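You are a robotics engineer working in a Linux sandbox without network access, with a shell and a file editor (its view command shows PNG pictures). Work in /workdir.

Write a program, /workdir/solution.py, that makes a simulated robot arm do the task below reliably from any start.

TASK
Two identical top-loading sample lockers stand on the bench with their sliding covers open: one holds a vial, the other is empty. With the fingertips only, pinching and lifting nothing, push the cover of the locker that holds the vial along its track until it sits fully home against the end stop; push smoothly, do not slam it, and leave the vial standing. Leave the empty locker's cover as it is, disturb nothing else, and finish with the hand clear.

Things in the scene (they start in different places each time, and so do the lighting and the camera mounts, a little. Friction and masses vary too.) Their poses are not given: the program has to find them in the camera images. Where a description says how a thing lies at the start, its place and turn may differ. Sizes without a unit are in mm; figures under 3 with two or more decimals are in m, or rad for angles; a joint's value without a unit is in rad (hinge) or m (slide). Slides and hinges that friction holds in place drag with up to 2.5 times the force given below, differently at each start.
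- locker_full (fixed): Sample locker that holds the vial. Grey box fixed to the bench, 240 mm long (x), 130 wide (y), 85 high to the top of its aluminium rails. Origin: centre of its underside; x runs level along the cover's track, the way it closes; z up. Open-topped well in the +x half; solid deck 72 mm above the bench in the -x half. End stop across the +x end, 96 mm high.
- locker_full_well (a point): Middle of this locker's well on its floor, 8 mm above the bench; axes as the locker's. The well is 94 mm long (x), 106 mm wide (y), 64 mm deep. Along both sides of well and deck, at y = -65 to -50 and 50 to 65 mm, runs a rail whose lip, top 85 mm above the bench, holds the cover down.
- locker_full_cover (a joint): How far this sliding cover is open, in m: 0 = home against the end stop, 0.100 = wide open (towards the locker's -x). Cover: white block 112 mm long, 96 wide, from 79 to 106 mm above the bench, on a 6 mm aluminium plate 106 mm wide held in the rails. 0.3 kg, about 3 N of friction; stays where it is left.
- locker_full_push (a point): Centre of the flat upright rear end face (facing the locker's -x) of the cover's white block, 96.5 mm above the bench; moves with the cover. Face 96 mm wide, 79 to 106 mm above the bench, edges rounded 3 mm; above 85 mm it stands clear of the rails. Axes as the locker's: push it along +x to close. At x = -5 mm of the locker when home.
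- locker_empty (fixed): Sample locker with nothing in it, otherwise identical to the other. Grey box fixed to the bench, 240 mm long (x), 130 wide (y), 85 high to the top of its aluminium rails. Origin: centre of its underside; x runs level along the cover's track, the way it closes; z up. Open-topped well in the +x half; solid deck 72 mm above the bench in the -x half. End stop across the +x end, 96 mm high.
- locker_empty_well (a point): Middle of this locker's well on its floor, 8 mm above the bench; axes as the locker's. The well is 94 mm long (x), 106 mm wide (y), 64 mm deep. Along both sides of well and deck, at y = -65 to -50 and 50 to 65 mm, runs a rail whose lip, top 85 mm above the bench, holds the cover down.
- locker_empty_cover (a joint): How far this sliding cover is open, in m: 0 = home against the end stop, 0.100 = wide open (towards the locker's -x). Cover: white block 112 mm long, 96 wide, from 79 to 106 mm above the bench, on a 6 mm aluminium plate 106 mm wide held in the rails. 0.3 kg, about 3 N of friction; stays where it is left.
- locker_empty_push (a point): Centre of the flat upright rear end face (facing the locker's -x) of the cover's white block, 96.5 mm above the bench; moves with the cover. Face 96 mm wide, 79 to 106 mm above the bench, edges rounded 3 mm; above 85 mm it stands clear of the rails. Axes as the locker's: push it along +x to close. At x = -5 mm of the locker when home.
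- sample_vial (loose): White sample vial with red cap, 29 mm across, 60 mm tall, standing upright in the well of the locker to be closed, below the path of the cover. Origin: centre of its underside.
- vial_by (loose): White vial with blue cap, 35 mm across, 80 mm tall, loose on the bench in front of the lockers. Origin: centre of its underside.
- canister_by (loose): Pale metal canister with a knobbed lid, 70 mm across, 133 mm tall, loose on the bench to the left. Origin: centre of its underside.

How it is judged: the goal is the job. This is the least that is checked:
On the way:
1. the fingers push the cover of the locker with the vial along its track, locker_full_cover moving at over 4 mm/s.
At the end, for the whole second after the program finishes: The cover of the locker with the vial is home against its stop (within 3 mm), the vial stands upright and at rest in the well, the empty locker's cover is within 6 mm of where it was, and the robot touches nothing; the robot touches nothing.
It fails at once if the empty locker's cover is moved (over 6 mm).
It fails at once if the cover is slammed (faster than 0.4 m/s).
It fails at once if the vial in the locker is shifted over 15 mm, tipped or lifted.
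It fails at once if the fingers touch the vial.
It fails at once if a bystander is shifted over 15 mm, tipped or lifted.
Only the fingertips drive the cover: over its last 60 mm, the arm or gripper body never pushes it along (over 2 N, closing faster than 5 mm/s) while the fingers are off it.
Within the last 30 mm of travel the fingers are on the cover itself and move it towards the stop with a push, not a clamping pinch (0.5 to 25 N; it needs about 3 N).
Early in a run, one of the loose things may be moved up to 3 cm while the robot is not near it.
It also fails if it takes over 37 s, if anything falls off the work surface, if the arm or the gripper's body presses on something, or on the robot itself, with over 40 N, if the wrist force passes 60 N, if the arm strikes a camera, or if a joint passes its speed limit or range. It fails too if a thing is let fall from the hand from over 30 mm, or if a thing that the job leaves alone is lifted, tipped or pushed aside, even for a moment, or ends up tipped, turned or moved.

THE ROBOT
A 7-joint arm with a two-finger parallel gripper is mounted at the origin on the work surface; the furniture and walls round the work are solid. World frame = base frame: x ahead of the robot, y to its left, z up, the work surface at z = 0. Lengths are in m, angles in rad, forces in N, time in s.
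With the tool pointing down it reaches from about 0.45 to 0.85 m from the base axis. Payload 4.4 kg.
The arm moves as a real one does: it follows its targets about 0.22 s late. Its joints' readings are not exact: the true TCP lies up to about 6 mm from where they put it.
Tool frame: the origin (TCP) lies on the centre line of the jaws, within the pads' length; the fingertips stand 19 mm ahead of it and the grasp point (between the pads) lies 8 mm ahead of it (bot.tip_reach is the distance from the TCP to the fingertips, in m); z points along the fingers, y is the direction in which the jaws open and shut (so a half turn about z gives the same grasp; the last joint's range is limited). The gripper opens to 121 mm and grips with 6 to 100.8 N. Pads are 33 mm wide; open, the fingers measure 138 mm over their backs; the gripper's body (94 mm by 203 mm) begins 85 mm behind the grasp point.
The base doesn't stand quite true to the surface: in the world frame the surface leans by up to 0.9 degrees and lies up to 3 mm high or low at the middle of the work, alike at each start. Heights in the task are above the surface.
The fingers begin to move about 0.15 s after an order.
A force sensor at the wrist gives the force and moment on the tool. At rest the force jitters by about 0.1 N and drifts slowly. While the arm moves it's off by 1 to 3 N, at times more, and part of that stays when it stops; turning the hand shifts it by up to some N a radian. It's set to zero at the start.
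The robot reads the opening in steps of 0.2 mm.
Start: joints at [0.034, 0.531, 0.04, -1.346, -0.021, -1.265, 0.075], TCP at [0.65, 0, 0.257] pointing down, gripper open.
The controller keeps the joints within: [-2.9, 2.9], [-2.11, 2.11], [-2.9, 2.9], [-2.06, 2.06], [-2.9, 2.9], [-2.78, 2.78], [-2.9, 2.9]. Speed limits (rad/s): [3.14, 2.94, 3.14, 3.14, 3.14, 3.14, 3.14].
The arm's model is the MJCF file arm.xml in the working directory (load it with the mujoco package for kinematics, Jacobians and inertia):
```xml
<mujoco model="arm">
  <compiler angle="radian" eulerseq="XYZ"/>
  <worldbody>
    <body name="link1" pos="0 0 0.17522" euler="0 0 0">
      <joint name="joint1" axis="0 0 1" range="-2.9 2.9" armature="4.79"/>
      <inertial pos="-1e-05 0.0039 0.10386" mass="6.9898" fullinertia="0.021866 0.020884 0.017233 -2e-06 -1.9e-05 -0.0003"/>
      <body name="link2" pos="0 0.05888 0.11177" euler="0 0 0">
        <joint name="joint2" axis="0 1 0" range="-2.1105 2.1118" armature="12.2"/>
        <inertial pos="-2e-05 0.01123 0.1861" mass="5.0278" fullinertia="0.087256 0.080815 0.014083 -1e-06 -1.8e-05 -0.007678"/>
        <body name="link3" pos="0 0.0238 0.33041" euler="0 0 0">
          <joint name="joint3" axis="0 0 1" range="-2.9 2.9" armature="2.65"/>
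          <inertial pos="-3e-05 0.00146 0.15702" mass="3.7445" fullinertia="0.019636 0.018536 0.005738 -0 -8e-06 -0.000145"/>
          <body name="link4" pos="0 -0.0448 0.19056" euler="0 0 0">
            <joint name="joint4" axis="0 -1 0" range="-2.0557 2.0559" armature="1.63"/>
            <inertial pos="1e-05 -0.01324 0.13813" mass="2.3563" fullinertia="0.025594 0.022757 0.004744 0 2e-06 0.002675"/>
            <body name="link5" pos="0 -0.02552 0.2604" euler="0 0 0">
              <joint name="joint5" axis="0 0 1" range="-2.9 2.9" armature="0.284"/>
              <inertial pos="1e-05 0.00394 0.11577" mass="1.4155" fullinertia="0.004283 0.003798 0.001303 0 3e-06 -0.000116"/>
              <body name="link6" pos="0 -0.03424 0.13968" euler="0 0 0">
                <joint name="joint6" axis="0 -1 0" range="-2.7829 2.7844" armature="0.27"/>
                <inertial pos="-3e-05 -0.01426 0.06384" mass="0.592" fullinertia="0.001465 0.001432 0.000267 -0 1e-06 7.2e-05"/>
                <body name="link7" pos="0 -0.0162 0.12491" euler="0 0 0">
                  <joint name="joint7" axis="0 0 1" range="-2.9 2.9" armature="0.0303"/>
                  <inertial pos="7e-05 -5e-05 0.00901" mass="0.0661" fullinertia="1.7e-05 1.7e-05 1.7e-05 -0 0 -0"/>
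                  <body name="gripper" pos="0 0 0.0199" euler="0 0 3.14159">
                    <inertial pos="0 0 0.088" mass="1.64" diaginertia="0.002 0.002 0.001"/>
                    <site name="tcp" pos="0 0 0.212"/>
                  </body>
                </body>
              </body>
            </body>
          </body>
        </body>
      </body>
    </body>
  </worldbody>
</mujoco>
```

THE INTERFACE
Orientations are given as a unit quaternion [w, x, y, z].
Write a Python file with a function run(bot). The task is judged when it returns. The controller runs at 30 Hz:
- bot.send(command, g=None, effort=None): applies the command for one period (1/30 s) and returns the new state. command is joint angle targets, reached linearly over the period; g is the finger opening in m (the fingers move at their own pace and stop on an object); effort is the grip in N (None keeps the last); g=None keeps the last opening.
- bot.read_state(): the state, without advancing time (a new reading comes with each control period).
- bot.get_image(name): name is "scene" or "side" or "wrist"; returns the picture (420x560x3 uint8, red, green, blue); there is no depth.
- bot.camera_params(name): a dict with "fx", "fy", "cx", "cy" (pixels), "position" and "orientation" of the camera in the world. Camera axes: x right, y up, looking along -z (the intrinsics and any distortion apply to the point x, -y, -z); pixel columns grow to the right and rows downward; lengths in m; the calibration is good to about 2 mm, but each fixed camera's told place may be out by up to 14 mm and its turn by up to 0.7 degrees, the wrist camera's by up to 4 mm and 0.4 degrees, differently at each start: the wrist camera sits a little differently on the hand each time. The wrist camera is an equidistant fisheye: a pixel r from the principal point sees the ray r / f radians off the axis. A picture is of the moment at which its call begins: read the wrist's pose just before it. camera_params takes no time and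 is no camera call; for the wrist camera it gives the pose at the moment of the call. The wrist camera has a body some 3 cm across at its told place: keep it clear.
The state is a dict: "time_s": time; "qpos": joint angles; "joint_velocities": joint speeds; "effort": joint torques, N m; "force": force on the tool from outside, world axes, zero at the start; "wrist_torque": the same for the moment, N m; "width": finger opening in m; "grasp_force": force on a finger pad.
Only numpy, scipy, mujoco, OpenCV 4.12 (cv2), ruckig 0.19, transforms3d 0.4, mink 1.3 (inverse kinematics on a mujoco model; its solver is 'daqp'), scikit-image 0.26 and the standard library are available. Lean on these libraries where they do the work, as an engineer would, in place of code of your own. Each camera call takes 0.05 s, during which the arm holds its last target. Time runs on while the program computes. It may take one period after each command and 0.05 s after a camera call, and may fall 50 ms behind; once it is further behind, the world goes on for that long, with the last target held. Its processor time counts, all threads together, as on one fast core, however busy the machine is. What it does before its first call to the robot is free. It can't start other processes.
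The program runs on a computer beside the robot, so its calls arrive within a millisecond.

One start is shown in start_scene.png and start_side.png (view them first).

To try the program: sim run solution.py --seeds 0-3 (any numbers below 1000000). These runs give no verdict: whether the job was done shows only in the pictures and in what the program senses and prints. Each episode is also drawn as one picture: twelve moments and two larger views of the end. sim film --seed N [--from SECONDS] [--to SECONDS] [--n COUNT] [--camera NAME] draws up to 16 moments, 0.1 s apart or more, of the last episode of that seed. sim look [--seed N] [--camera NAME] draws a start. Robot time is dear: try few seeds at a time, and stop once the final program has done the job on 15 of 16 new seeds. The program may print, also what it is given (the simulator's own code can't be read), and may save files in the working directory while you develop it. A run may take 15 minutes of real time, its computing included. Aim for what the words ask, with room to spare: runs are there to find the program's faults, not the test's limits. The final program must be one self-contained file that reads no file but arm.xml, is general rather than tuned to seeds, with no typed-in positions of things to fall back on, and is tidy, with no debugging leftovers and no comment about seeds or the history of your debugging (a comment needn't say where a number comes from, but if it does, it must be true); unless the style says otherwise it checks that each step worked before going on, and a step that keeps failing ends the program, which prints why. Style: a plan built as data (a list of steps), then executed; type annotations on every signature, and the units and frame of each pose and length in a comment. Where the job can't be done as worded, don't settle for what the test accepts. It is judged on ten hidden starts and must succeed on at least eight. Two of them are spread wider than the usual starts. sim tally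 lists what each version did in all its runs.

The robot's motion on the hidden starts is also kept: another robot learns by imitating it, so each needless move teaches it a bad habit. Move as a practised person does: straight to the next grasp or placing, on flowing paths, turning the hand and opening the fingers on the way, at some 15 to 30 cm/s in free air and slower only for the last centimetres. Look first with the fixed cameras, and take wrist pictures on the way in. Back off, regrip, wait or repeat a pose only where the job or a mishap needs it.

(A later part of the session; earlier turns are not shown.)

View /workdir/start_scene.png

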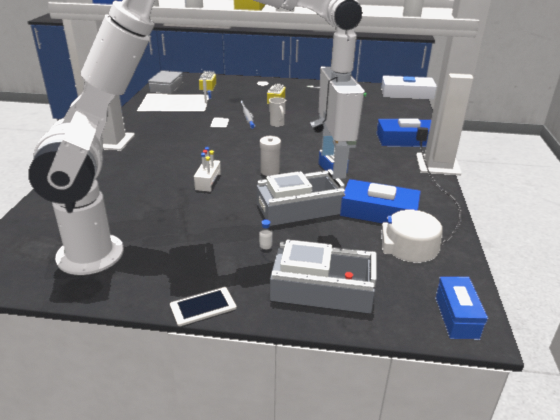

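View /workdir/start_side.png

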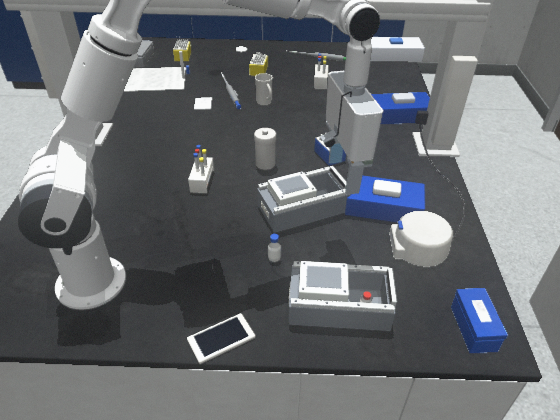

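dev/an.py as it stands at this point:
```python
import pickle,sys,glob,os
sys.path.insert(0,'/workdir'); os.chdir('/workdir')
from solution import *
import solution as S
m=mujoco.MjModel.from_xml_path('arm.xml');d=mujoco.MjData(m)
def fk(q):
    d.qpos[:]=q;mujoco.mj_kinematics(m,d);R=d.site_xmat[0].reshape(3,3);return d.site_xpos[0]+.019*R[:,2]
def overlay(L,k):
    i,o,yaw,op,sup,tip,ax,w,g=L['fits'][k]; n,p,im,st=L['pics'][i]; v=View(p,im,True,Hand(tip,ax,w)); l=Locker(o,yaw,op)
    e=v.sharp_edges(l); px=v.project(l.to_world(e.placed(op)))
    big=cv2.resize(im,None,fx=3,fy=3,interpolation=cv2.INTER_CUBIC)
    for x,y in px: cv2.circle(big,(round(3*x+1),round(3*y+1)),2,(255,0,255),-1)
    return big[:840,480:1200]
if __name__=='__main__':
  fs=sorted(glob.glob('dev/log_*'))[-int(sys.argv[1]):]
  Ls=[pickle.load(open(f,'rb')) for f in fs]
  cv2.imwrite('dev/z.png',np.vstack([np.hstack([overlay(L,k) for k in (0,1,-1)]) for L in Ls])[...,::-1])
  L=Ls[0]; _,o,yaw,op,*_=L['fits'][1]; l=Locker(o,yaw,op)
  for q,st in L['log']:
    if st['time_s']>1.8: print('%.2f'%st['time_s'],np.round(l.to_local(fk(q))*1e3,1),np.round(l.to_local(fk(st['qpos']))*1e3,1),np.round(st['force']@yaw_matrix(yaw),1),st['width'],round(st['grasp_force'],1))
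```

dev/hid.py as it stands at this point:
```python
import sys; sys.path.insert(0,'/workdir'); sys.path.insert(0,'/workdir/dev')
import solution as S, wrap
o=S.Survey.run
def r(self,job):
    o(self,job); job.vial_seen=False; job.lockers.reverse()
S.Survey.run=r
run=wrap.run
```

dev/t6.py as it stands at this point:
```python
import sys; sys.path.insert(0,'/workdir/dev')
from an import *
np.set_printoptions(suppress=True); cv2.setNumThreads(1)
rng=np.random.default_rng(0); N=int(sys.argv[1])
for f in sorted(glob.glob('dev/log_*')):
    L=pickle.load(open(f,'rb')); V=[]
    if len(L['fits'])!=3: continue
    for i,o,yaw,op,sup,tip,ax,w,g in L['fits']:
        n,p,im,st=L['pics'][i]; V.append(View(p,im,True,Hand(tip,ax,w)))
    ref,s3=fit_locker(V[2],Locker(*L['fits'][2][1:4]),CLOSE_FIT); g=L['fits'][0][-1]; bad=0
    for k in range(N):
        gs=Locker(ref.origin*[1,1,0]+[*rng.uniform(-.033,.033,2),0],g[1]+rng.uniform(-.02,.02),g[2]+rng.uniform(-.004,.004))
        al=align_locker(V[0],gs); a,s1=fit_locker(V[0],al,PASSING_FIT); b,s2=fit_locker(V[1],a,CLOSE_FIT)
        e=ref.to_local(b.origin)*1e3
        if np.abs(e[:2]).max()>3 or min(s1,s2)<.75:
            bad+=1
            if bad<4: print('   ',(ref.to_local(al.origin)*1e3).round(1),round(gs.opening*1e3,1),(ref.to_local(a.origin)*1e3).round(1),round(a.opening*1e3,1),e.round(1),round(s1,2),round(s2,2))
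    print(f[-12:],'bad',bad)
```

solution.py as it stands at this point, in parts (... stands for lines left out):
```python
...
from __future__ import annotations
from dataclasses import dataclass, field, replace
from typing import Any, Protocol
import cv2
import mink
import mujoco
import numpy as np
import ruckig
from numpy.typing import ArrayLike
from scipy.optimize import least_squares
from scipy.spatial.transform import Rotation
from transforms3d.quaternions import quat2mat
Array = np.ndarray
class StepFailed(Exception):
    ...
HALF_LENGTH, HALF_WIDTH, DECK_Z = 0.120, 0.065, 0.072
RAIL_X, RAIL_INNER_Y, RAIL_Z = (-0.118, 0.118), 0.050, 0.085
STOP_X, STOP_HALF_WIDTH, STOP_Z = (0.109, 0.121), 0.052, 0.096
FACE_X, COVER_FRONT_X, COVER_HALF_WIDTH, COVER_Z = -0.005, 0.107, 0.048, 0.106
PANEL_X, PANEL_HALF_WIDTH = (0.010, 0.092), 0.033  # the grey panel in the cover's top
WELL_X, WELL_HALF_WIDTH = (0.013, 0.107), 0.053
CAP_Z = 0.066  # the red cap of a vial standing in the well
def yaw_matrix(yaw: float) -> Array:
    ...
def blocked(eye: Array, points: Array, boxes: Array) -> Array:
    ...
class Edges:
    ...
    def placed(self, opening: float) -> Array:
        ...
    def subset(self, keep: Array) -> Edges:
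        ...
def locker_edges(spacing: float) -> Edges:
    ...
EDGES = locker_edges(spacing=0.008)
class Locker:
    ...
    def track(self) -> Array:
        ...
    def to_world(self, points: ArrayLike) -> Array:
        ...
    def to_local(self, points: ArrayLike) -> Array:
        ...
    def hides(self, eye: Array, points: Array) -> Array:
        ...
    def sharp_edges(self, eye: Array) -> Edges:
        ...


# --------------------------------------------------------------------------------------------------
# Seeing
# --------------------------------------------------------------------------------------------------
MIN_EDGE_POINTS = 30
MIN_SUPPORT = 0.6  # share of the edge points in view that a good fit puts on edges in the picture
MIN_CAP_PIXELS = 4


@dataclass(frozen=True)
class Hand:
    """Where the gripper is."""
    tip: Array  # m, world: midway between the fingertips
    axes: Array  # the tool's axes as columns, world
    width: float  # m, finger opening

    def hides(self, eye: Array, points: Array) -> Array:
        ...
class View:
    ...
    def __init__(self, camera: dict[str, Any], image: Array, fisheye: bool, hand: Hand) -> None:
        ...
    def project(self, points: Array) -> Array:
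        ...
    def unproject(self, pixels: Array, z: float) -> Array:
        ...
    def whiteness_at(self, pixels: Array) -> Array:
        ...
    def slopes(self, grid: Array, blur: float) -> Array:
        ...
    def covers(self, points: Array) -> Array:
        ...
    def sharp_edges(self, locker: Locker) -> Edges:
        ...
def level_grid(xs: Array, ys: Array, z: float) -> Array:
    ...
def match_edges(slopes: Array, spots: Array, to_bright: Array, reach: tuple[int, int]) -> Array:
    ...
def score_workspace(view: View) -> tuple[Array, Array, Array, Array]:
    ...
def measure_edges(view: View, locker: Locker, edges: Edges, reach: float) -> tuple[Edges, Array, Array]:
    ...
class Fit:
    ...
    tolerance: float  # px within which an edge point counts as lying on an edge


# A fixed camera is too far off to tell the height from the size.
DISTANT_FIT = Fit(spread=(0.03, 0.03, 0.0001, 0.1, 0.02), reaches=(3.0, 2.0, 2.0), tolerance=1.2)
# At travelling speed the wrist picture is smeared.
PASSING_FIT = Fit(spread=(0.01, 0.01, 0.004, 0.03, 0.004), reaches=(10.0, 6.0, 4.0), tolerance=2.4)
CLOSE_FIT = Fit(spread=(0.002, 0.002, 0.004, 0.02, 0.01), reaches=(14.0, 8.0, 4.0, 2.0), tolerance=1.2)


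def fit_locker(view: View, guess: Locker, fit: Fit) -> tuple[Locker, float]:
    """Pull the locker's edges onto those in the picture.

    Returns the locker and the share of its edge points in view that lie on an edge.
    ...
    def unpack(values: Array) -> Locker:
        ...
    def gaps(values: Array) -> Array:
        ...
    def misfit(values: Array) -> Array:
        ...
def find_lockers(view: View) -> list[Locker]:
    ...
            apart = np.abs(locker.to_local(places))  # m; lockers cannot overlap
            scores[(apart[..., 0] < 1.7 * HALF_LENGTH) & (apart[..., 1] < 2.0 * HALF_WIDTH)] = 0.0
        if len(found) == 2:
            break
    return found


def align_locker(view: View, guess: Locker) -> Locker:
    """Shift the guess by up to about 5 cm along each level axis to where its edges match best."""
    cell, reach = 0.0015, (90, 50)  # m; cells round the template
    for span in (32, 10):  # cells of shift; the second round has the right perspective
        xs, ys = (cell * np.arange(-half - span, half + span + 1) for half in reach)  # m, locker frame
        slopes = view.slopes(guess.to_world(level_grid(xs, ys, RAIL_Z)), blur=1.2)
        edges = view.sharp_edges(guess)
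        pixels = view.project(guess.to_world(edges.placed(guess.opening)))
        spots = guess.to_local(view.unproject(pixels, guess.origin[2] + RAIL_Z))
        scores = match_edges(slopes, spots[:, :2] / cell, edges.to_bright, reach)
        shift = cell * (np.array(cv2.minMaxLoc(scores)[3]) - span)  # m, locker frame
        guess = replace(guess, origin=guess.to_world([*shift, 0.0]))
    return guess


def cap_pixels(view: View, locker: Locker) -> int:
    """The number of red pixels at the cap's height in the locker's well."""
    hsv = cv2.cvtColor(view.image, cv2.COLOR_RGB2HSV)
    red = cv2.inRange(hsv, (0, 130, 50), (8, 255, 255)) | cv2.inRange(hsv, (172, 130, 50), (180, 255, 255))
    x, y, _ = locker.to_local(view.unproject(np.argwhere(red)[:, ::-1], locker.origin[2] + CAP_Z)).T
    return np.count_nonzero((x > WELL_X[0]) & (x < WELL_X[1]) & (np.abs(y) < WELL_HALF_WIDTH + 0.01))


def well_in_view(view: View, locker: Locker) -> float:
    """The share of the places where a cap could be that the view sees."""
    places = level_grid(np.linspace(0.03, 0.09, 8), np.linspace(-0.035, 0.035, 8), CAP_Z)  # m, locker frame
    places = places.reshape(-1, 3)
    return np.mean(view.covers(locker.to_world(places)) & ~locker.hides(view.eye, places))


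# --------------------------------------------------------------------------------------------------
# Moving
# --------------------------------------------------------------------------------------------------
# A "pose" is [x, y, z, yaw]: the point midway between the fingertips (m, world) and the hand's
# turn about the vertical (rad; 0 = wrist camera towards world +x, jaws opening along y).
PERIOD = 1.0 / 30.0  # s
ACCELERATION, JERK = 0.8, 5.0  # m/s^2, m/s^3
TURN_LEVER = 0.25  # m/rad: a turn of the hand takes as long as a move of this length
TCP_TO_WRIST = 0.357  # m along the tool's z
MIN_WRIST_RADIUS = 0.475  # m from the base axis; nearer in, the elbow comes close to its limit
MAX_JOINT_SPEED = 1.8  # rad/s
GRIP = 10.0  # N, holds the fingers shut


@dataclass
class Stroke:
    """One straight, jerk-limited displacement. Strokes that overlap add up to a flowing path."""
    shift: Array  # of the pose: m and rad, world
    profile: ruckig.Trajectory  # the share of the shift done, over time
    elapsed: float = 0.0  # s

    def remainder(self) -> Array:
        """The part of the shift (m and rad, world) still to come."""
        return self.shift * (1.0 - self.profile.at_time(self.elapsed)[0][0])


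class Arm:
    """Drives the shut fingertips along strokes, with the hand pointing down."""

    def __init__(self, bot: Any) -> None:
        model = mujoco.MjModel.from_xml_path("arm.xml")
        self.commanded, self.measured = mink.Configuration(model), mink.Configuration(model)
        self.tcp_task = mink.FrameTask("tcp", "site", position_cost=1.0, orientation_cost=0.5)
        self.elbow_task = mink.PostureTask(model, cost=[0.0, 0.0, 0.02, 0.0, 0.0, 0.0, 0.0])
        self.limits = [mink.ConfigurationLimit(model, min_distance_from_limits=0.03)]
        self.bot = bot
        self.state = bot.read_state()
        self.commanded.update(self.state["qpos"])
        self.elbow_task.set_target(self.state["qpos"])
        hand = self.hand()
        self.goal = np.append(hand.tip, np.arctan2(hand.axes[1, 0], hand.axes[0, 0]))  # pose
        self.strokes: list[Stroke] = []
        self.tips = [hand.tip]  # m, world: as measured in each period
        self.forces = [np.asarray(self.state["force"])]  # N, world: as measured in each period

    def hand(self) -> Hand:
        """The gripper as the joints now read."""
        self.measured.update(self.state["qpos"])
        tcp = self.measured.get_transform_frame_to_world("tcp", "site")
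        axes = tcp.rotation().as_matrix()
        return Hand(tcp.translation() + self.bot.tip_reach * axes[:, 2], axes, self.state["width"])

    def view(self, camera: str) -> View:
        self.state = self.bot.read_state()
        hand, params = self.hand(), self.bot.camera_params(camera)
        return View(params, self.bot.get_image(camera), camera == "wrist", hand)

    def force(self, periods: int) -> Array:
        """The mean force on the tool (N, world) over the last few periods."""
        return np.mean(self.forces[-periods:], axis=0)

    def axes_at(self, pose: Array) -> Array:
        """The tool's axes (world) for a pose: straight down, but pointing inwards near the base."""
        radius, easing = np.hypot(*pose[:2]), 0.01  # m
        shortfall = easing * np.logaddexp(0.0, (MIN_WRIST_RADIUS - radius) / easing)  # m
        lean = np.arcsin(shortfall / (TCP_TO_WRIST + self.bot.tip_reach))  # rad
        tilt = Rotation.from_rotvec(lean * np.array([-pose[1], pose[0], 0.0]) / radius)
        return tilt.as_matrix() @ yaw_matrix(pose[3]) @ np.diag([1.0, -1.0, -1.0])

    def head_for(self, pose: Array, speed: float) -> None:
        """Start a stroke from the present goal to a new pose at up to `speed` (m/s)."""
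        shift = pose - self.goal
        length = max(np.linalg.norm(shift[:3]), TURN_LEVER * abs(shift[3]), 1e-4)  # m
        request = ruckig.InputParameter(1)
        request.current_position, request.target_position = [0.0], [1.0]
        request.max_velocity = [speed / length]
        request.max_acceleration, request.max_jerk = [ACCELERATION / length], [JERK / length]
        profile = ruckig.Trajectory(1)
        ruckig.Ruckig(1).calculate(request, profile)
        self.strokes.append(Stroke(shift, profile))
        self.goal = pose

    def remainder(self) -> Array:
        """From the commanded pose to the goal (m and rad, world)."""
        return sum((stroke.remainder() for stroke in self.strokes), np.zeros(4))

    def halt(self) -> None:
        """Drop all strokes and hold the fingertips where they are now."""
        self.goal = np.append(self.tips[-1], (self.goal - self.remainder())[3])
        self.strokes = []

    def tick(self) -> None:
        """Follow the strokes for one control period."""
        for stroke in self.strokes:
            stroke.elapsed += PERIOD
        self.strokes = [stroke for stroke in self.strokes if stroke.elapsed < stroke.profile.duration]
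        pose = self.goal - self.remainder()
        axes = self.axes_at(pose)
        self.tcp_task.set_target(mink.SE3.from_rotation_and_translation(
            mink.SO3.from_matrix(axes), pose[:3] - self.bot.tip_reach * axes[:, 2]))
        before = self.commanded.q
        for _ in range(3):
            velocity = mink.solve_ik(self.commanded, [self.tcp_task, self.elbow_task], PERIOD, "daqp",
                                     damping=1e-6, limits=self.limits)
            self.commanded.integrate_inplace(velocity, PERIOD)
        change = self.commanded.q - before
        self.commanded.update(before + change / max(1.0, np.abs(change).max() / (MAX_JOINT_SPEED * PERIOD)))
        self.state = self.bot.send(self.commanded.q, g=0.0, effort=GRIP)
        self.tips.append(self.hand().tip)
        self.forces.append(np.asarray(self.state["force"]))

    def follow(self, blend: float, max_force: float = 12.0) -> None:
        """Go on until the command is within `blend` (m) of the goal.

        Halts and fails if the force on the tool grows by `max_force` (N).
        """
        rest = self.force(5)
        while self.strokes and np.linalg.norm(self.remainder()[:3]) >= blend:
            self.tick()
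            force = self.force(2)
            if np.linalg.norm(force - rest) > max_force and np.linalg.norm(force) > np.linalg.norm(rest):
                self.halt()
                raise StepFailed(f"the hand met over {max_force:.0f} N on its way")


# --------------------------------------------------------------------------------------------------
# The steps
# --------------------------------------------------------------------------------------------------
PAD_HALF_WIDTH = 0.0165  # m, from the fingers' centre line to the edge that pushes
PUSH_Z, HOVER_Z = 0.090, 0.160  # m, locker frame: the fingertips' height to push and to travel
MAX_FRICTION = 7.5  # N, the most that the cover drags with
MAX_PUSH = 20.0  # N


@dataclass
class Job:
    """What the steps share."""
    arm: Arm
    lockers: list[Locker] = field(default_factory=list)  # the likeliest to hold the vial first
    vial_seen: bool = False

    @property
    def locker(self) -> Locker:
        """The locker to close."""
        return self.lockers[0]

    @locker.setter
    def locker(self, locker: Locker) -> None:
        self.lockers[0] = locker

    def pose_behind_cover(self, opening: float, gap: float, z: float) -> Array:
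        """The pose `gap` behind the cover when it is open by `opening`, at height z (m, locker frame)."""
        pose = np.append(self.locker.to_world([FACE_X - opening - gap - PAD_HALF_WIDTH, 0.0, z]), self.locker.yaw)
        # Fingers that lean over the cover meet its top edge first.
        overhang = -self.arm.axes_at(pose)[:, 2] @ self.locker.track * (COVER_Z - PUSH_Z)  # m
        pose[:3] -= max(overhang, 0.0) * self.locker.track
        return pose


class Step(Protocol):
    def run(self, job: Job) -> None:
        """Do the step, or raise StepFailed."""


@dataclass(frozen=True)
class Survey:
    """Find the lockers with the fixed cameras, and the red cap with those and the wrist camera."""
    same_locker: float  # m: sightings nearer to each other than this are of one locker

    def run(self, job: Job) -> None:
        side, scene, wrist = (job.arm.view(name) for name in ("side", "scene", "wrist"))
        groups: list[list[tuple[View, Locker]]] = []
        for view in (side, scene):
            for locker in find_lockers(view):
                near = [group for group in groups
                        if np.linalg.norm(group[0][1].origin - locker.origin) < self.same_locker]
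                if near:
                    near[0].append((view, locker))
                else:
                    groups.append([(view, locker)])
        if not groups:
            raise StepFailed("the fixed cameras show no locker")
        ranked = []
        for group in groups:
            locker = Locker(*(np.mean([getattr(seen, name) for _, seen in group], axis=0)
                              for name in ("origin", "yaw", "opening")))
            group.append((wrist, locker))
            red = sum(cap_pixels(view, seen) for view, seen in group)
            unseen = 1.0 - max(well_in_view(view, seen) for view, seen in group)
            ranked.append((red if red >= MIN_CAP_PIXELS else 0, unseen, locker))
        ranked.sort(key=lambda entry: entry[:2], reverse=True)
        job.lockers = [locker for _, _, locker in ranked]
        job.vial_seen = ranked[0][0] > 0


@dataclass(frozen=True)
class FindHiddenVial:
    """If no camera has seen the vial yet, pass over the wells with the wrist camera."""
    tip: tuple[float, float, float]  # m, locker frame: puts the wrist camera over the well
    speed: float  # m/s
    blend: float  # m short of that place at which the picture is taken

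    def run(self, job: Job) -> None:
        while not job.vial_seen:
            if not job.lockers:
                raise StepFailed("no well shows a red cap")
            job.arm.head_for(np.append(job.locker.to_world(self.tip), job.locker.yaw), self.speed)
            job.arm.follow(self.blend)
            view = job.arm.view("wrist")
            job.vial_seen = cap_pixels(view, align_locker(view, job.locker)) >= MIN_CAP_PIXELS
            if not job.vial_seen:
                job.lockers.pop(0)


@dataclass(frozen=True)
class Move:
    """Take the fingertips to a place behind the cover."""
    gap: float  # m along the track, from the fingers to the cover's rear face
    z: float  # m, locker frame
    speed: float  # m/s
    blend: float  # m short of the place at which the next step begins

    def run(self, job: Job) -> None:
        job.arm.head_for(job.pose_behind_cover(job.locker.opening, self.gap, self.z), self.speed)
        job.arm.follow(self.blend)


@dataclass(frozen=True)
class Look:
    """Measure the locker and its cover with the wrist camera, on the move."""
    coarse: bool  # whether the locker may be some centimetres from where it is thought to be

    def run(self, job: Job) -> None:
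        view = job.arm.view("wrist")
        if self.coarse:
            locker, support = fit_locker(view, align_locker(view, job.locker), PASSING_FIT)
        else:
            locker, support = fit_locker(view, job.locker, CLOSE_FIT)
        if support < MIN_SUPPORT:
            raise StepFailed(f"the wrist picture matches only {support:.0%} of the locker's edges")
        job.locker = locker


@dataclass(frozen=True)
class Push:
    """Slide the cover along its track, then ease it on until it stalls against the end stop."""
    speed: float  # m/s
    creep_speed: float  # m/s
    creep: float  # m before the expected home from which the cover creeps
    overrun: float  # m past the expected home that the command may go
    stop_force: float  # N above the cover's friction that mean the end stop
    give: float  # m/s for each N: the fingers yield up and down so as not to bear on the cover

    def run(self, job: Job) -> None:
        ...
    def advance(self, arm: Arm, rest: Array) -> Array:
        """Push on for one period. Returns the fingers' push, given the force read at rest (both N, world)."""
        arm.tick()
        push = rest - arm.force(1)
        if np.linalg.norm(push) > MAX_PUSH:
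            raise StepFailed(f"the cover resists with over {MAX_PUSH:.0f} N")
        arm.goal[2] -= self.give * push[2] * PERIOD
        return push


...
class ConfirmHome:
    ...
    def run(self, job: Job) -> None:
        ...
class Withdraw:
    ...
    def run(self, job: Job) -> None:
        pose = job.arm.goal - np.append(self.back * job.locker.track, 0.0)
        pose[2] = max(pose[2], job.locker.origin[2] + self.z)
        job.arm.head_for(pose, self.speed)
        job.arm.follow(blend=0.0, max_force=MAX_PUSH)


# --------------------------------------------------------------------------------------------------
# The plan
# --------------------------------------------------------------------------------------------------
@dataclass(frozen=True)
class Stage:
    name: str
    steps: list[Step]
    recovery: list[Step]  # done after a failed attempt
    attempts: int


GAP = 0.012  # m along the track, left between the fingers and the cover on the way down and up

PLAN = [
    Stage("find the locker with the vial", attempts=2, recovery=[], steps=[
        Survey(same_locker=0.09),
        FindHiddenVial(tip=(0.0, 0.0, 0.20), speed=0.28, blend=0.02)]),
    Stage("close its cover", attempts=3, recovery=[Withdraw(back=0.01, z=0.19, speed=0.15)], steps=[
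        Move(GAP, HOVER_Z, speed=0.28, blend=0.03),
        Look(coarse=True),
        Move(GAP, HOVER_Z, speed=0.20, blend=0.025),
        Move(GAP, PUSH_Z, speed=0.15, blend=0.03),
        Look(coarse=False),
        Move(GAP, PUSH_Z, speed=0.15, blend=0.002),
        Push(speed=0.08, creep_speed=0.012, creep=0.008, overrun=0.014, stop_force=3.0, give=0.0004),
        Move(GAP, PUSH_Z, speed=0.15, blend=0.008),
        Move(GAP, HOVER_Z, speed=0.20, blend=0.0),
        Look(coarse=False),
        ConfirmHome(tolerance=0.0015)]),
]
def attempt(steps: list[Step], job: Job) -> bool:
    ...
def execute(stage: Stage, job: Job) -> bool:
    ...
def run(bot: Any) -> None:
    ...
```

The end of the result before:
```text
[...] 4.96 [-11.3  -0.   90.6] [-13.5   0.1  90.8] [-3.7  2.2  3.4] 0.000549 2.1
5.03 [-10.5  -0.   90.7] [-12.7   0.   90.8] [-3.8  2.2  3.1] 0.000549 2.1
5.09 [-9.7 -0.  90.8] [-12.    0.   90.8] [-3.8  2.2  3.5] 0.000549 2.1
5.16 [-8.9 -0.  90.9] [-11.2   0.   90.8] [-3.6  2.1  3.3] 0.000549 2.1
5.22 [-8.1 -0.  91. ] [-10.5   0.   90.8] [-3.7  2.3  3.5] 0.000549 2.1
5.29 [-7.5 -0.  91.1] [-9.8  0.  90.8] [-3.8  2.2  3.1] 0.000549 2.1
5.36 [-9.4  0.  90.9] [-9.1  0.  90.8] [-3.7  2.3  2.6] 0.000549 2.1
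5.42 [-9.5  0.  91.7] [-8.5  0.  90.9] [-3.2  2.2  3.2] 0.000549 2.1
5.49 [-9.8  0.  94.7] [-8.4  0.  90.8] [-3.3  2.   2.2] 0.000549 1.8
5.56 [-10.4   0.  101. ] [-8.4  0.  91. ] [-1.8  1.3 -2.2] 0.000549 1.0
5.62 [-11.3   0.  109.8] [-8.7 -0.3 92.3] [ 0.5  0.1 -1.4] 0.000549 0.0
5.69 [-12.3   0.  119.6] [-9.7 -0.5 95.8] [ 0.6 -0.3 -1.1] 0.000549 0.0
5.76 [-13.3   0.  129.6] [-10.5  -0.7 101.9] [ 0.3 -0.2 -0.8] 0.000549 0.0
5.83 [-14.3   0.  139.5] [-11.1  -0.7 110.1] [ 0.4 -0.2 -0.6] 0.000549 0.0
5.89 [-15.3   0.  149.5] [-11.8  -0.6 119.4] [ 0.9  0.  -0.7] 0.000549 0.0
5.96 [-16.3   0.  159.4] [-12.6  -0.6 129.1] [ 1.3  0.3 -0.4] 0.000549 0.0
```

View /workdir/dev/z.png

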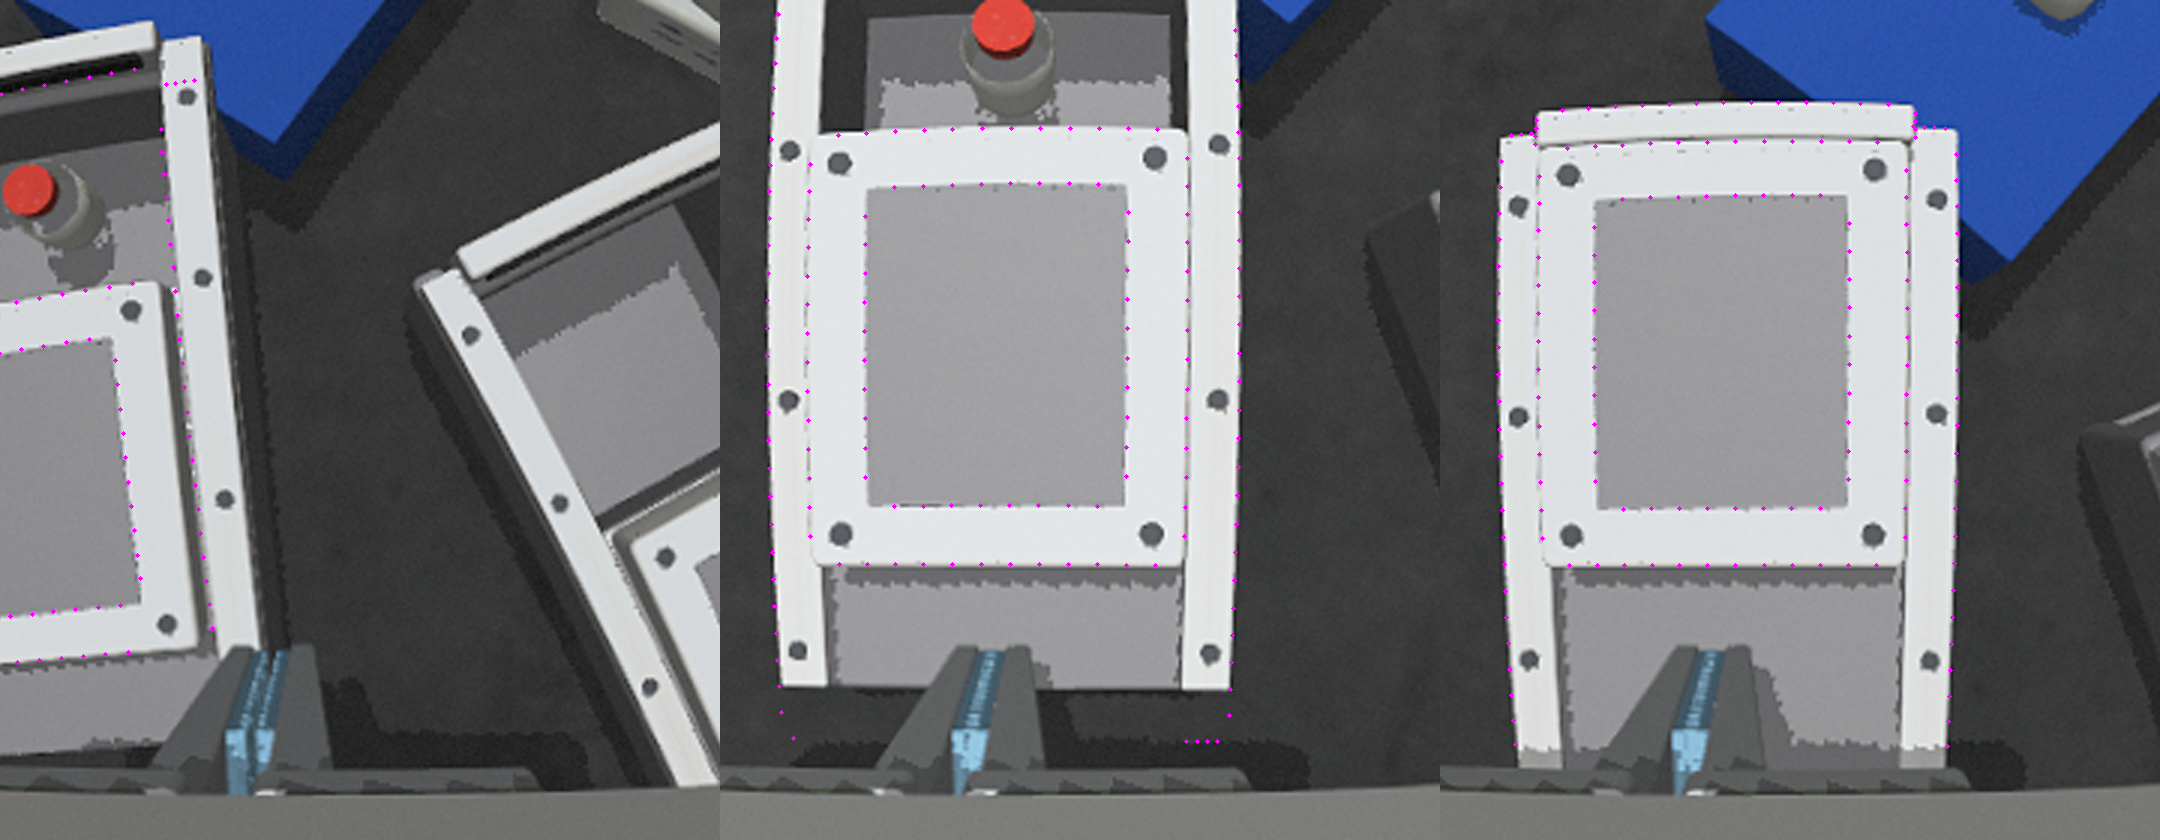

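```bash
cd /workdir; python - <<'E'
s=open('solution.py').read()
def rep(a,b):
    global s
    assert s.count(a)==1,a
    s=s.replace(a,b)
a=s.index("def align_locker"); b=s.index("def cap_pixels")
s=s[:a]+'''def align_locker(view: View, guess: Locker, spans: tuple[float, ...]) -> Locker:
    """Shift the locker and, along the track, its cover to where their edges match best.

    There is one round for each span (m along the locker's x and y); a later one has a truer perspective.
    """
    cell, reach = 0.0015, (90, 50)  # m; cells round the template
    reluctance = 100.0  # edge points for each m that the opening changes
    for span in (round(length / cell) for length in spans):
        xs, ys = (cell * np.arange(-half - span, half + span + 1) for half in reach)  # m, locker frame
        slopes = view.slopes(guess.to_world(level_grid(xs, ys, RAIL_Z)), blur=1.2)
        edges = view.sharp_edges(guess)
        pixels = view.project(guess.to_world(edges.placed(guess.opening)))
        spots = guess.to_local(view.unproject(pixels, guess.origin[2] + RAIL_Z))[:, :2] / cell
        body, cover = (match_edges(slopes, spots[part], edges.to_bright[part], reach)
                       for part in (~edges.on_cover, edges.on_cover))
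        shifts = cell * np.arange(-span, span + 1)  # m
        scores = body[:, :, None] + cover[:, None, :] - reluctance * np.abs(shifts[:, None] - shifts)
        y, body_x, cover_x = shifts[list(np.unravel_index(scores.argmax(), scores.shape))]
        guess = Locker(guess.to_world([body_x, y, 0.0]), guess.yaw, guess.opening + body_x - cover_x)
    return guess


'''+s[b:]
rep("cap_pixels(view, align_locker(view, job.locker))","cap_pixels(view, align_locker(view, job.locker, WIDE_SPANS))")
rep("MIN_CAP_PIXELS = 4\n","""MIN_CAP_PIXELS = 4
WIDE_SPANS = (0.048, 0.024)  # m to search round a locker that only the fixed cameras have placed
NARROW_SPANS = (0.024,)  # m to search round one that the wrist camera has placed
""")
rep('''    coarse: bool  # whether the locker may be some centimetres from where it is thought to be
''','''    spans: tuple[float, ...]  # m, locker frame: how far to search, round by round
    fit: Fit
''')
rep('''        if self.coarse:
            locker, support = fit_locker(view, align_locker(view, job.locker), PASSING_FIT)
        else:
            locker, support = fit_locker(view, job.locker, CLOSE_FIT)
''','''        locker, support = fit_locker(view, align_locker(view, job.locker, self.spans), self.fit)
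''')
s=s.replace("Look(coarse=True)","Look(WIDE_SPANS, PASSING_FIT)").replace("Look(coarse=False)","Look(NARROW_SPANS, CLOSE_FIT)")
rep("reaches=(14.0, 8.0, 4.0, 2.0)","reaches=(8.0, 4.0, 2.0)")
rep("    give: float  # m/s for each N: the fingers yield up and down so as not to bear on the cover\n",
"    give: float  # m/s for each N: the fingers yield up and down so as not to bear on the cover\n    dead_band: float  # N of vertical force to which they do not yield\n")
rep("self.give * push[2] * PERIOD","self.give * (push[2] - np.clip(push[2], -self.dead_band, self.dead_band)) * PERIOD")
rep("stop_force=3.0, give=0.0004)","stop_force=3.0, give=0.0004, dead_band=2.0)")
open('solution.py','w').write(s)
E
cat > dev/t6.py <<'E'
import sys; sys.path.insert(0,'/workdir/dev')
from an import *
import time
np.set_printoptions(suppress=True); cv2.setNumThreads(1)
rng=np.random.default_rng(0); N=int(sys.argv[1])
for f in sorted(glob.glob('dev/log_*')):
    L=pickle.load(open(f,'rb')); V=[]
    for i,o,yaw,op,sup,tip,ax,w,g in L['fits']:
        n,p,im,st=L['pics'][i]; V.append(View(p,im,True,Hand(tip,ax,w)))
    ref,s3=fit_locker(V[-1],Locker(*L['fits'][-1][1:4]),CLOSE_FIT); bad=b1=0; H=[];T=0
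    l=Locker(*L['fits'][1][1:4]); op=l.opening-ref.to_local(l.origin)[0]
    for k in range(N):
        do=rng.uniform(-.018,.018)
        gs=Locker(ref.origin*[1,1,0]+do*ref.track+[*rng.uniform(-.028,.028,2),0],ref.yaw+rng.uniform(-.03,.03),op+do)
        t=time.process_time(); al=align_locker(V[0],gs,WIDE_SPANS); a,s1=fit_locker(V[0],al,PASSING_FIT); T=max(T,time.process_time()-t)
        b,s2=fit_locker(V[1],align_locker(V[1],a,NARROW_SPANS),CLOSE_FIT)
        h,s3=fit_locker(V[-1],align_locker(V[-1],replace(b,opening=rng.uniform(0,.008)),NARROW_SPANS),CLOSE_FIT); H.append(h.opening*1e3)
        e=ref.to_local(b.origin)*1e3; b1+=np.abs(ref.to_local(a.origin)).max()>.005
        if np.abs(e[:2]).max()>3 or min(s1,s2,s3)<.75 or abs(b.opening-op)>.003:
            bad+=1
            if bad<4: print('   ',(ref.to_local(al.origin)*1e3).round(1),round(gs.opening*1e3,1),(ref.to_local(a.origin)*1e3).round(1),round(a.opening*1e3,1),e.round(1),round(s1,2),round(s2,2))
    print(f[-12:],'first bad',b1,'bad',bad,'home %.1f..%.1f'%(min(H),max(H)),'t %.3f'%T)
E
python dev/t6.py 100
```

```text
90632426.pkl first bad 3 bad 0 home 0.4..0.4 t 0.039
86483396.pkl first bad 0 bad 0 home 0.3..0.3 t 0.020
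87003214.pkl first bad 8 bad 0 home 0.4..0.4 t 0.021
09837704.pkl first bad 0 bad 0 home 0.4..0.5 t 0.022
63848977.pkl first bad 0 bad 0 home 0.6..0.6 t 0.022
17947946.pkl first bad 0 bad 0 home 0.2..0.2 t 0.021
28631369.pkl first bad 0 bad 0 home -0.1..-0.0 t 0.020
79234045.pkl first bad 0 bad 0 home 0.1..0.1 t 0.021
00123167.pkl first bad 5 bad 0 home 0.4..0.4 t 0.021
22841875.pkl first bad 0 bad 0 home 0.0..0.0 t 0.021
26009211.pkl first bad 0 bad 0 home 0.0..0.0 t 0.020
42721800.pkl first bad 6 bad 0 home 0.4..0.4 t 0.020
41066660.pkl first bad 0 bad 0 home 0.3..0.3 t 0.021
```

```bash
cd /workdir; awk 'length>120{print FNR}' solution.py; sim run solution.py --seeds 107 | grep -v -e printed -e drawn;  sim run solution.py --seeds 200-207 | grep -v -e printed | sed 's/(forces smoothed.*limit)//'
```

```text
seed 107: ran (6.78 s, 0.48 s of it while the program computed)
  peaks (forces smoothed over 0.04 s; joint_speed as a share of its limit): {'wrist_N': 11.6, 'joint_speed': 0.2}
    The cover is home.
1 run
seed 200: ran (7.19 s, 0.39 s of it while the program computed)
  peaks : {'wrist_N': 11.76, 'joint_speed': 0.25}
    The cover is home.
seed 201: ran (6.68 s, 0.38 s of it while the program computed)
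  peaks : {'wrist_N': 11.07, 'joint_speed': 0.13}
    The cover is home.
seed 202: ran (7.32 s, 0.39 s of it while the program computed)
  peaks : {'wrist_N': 12.34, 'joint_speed': 0.25}
    The cover is home.
seed 203: ran (7.22 s, 0.39 s of it while the program computed)
  peaks : {'wrist_N': 11.85, 'joint_speed': 0.24}
    The cover is home.
seed 204: ran (7.22 s, 0.42 s of it while the program computed)
  peaks : {'wrist_N': 10.38, 'joint_speed': 0.22}
    The cover is home.
seed 205: ran (6.72 s, 0.46 s of it while the program computed)
  peaks : {'wrist_N': 14.83, 'joint_speed': 0.25}
    The cover is home.
seed 206: ran (6.75 s, 0.45 s of it while the program computed)
  peaks : {'wrist_N': 11.78, 'joint_speed': 0.21}
    The cover is home.
seed 207: ran (7.4 s, 0.47 s of it while the program computed)
  peaks : {'wrist_N': 14.15, 'joint_speed': 0.21}
    The cover is home.
seed 200 drawn, picture: /workdir/pics/film_48_200.png
seed 201 drawn, picture: /workdir/pics/film_48_201.png
seed 202 drawn, picture: /workdir/pics/film_48_202.png
seed 203 drawn, picture: /workdir/pics/film_48_203.png
seed 204 drawn, picture: /workdir/pics/film_48_204.png
seed 205 drawn, picture: /workdir/pics/film_48_205.png
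seed 206 drawn, picture: /workdir/pics/film_48_206.png
seed 207 drawn, picture: /workdir/pics/film_48_207.png
8 run
```

```bash
cd /workdir; sim run solution.py --seeds 208-215 | grep -v -e printed -e drawn | sed 's/(forces smoothed.*limit)//'; python - <<'E'
import cv2,glob,numpy as np
for name,rng in (('a',range(200,208)),('b',range(208,216))):
    T=[]
    for s in rng:
        im=cv2.imread(glob.glob(f'/workdir/pics/film_*_{s}.png')[0])
        t=np.hstack([cv2.resize(im[70:210,90:270],None,fx=2,fy=2,interpolation=cv2.INTER_CUBIC),im[675:955,130:470],im[790:1070,790:1110]]); cv2.putText(t,str(s),(5,22),0,.8,(0,255,255),2); T.append(t)
    cv2.imwrite(f'/workdir/dev/end_{name}.png',np.vstack([np.hstack(T[i:i+2]) for i in range(0,8,2)]))
E
```

View /workdir/dev/end_a.png

View /workdir/dev/end_b.png

```text
seed 208: ran (6.82 s, 0.45 s of it while the program computed)
  peaks : {'wrist_N': 13.15, 'joint_speed': 0.13}
    The cover is home.
seed 209: ran (6.78 s, 0.45 s of it while the program computed)
  peaks : {'wrist_N': 14.48, 'joint_speed': 0.22}
    The cover is home.
seed 210: ran (7.48 s, 0.45 s of it while the program computed)
  peaks : {'wrist_N': 11.29, 'joint_speed': 0.24}
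    The cover is home.
seed 211: ran (7.09 s, 0.46 s of it while the program computed)
  peaks : {'wrist_N': 15.69, 'joint_speed': 0.21}
    The cover is home.
seed 212: ran (7.58 s, 0.45 s of it while the program computed)
  peaks : {'wrist_N': 10.93, 'joint_speed': 0.19}
    The cover is home.
seed 213: ran (7.35 s, 0.45 s of it while the program computed)
  peaks : {'wrist_N': 13.67, 'joint_speed': 0.19}
    The cover is home.
seed 214: ran (7.23 s, 0.47 s of it while the program computed)
  peaks : {'wrist_N': 14.6, 'joint_speed': 0.24}
    The cover is home.
seed 215: ran (7.08 s, 0.45 s of it while the program computed)
  peaks : {'wrist_N': 13.52, 'joint_speed': 0.17}
    The cover is home.
8 run
```

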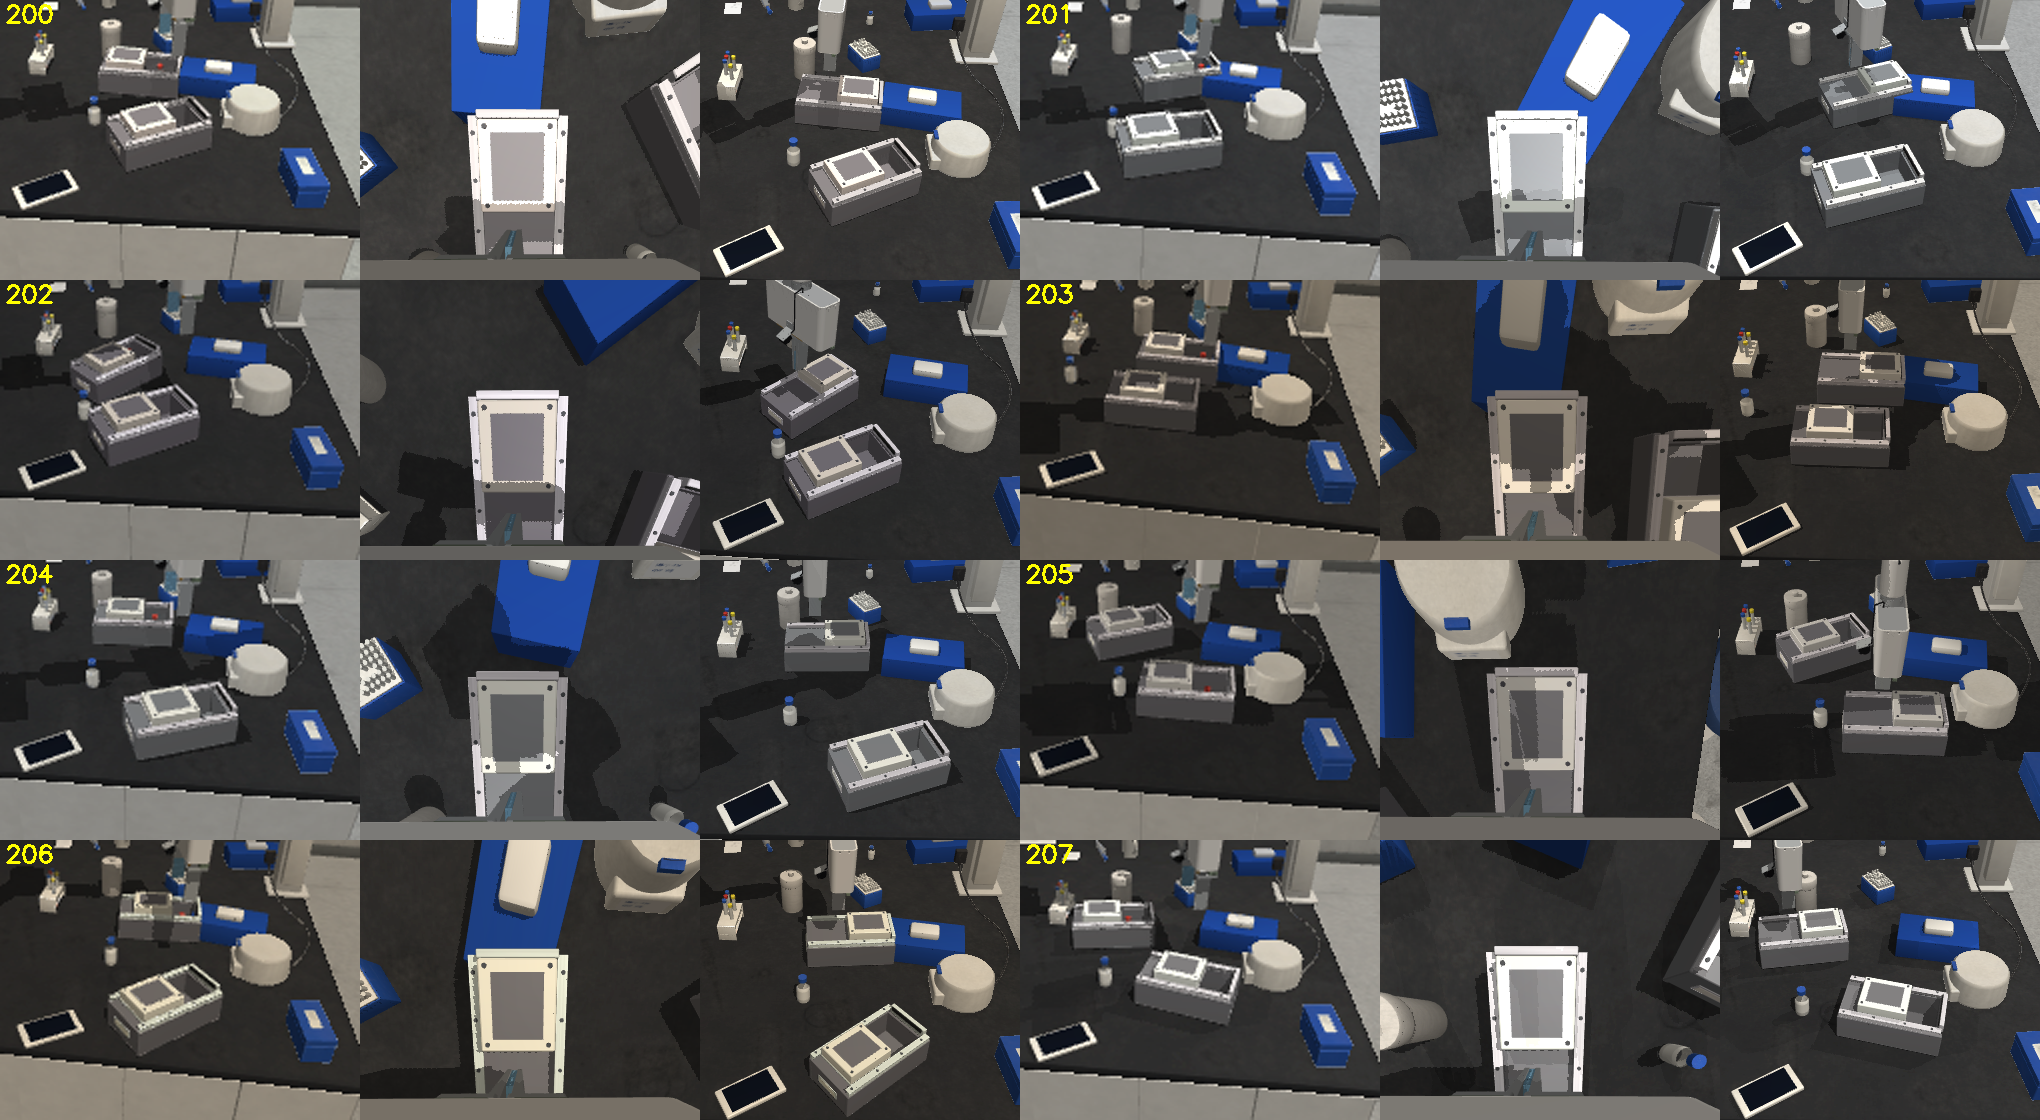

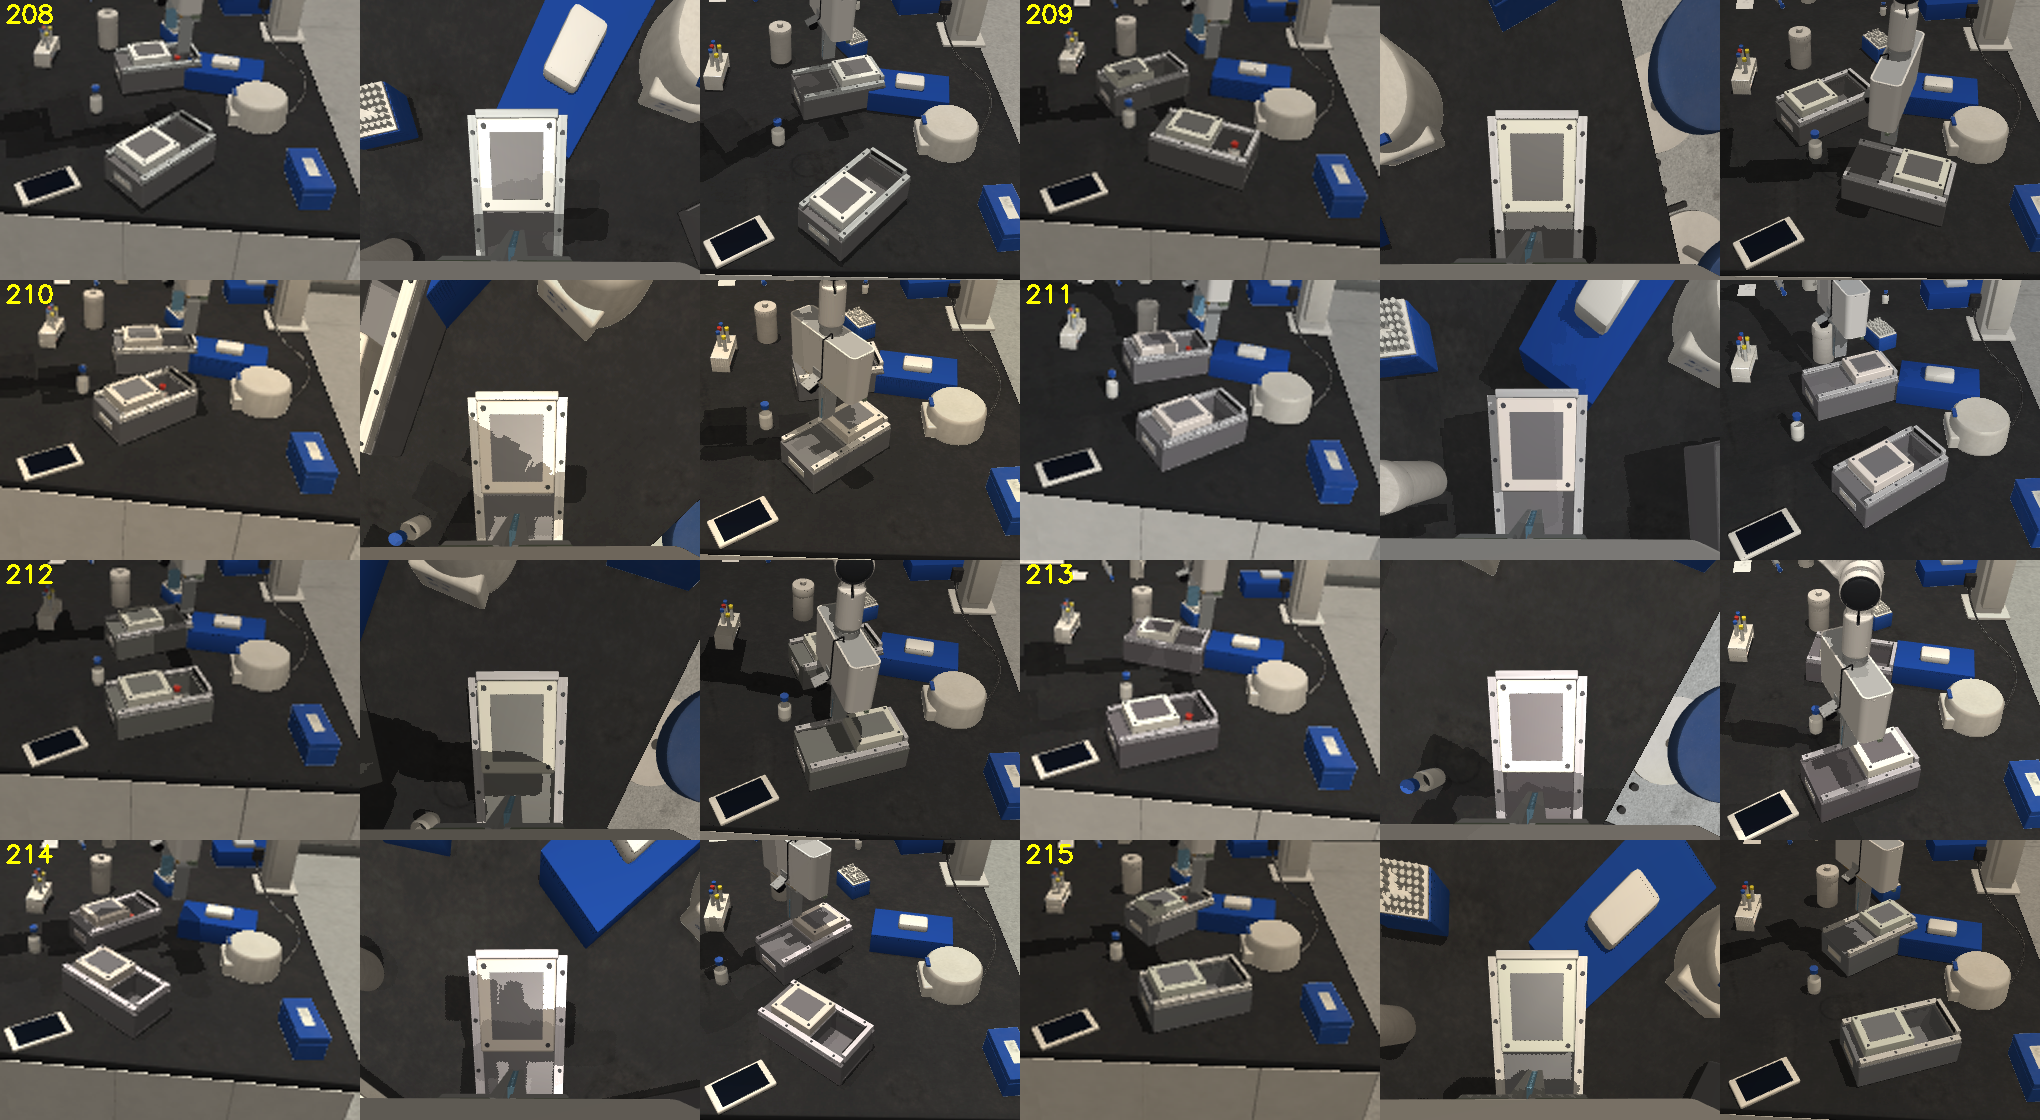

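```bash
cd /workdir; sim run dev/hid.py --seeds 202 | grep -v -e drawn -e wrist\ t; sim tally; grep -n -i -e seed -e debug -e "open(" solution.py; rm -rf __pycache__
```

```text
seed 202: ran (9.08 s, 0.45 s of it while the program computed)
  peaks (forces smoothed over 0.04 s; joint_speed as a share of its limit): {'wrist_N': 12.77, 'joint_speed': 0.24}
  printed:
       survey [ 524.1 -159.    -0. ] yaw 15.49 open 85.2 False
       push: mid F [-2.7  0.4 -2.4] end F [-6.5  1.   7.6] end tip [-19.7  -0.   89.9] r0 0.405 q4 -2.02
    The cover is home.
       Surv@0.0 Find@0.6 Move@2.8 Look@3.5 Move@3.5 Move@3.5 Look@4.0 Move@4.0 Push@4.3 Move@6.7 Move@6.9 Look@7.7 Conf@7.8
       /workdir/dev/log_1799219289216906894.pkl
1 run
version 1, dev/cap.py: 2 runs, on seeds 0-1; peak wrist force 0 N, highest fall 0 mm, largest shift of a thing to be left alone 0 mm
version 2, dev/cap.py: 14 runs, on seeds 2-15; peak wrist force 0 N, highest fall 0 mm, largest shift of a thing to be left alone 0 mm
version 3, dev/wrap.py: 4 runs, on seeds 1-2; peak wrist force 12 N, highest fall 0 mm, largest shift of a thing to be left alone 0 mm
version 4, dev/wrap.py: 9 runs, on seeds 10-15,107; peak wrist force 17 N, highest fall 0 mm, largest shift of a thing to be left alone 0 mm
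version 5, dev/hid.py: 2 runs, on seeds 14,202; peak wrist force 13 N, highest fall 0 mm, largest shift of a thing to be left alone 0 mm
version 6, dev/short.py: 1 runs, on seeds 12; peak wrist force 15 N, highest fall 0 mm, largest shift of a thing to be left alone 0 mm
version 7, solution.py: 8 runs, on seeds 100-107; peak wrist force 16 N, highest fall 0 mm, largest shift of a thing to be left alone 0 mm
version 8, solution.py as it stands: 17 runs, on seeds 107,200-215; peak wrist force 16 N, highest fall 0 mm, largest shift of a thing to be left alone 0 mm
```

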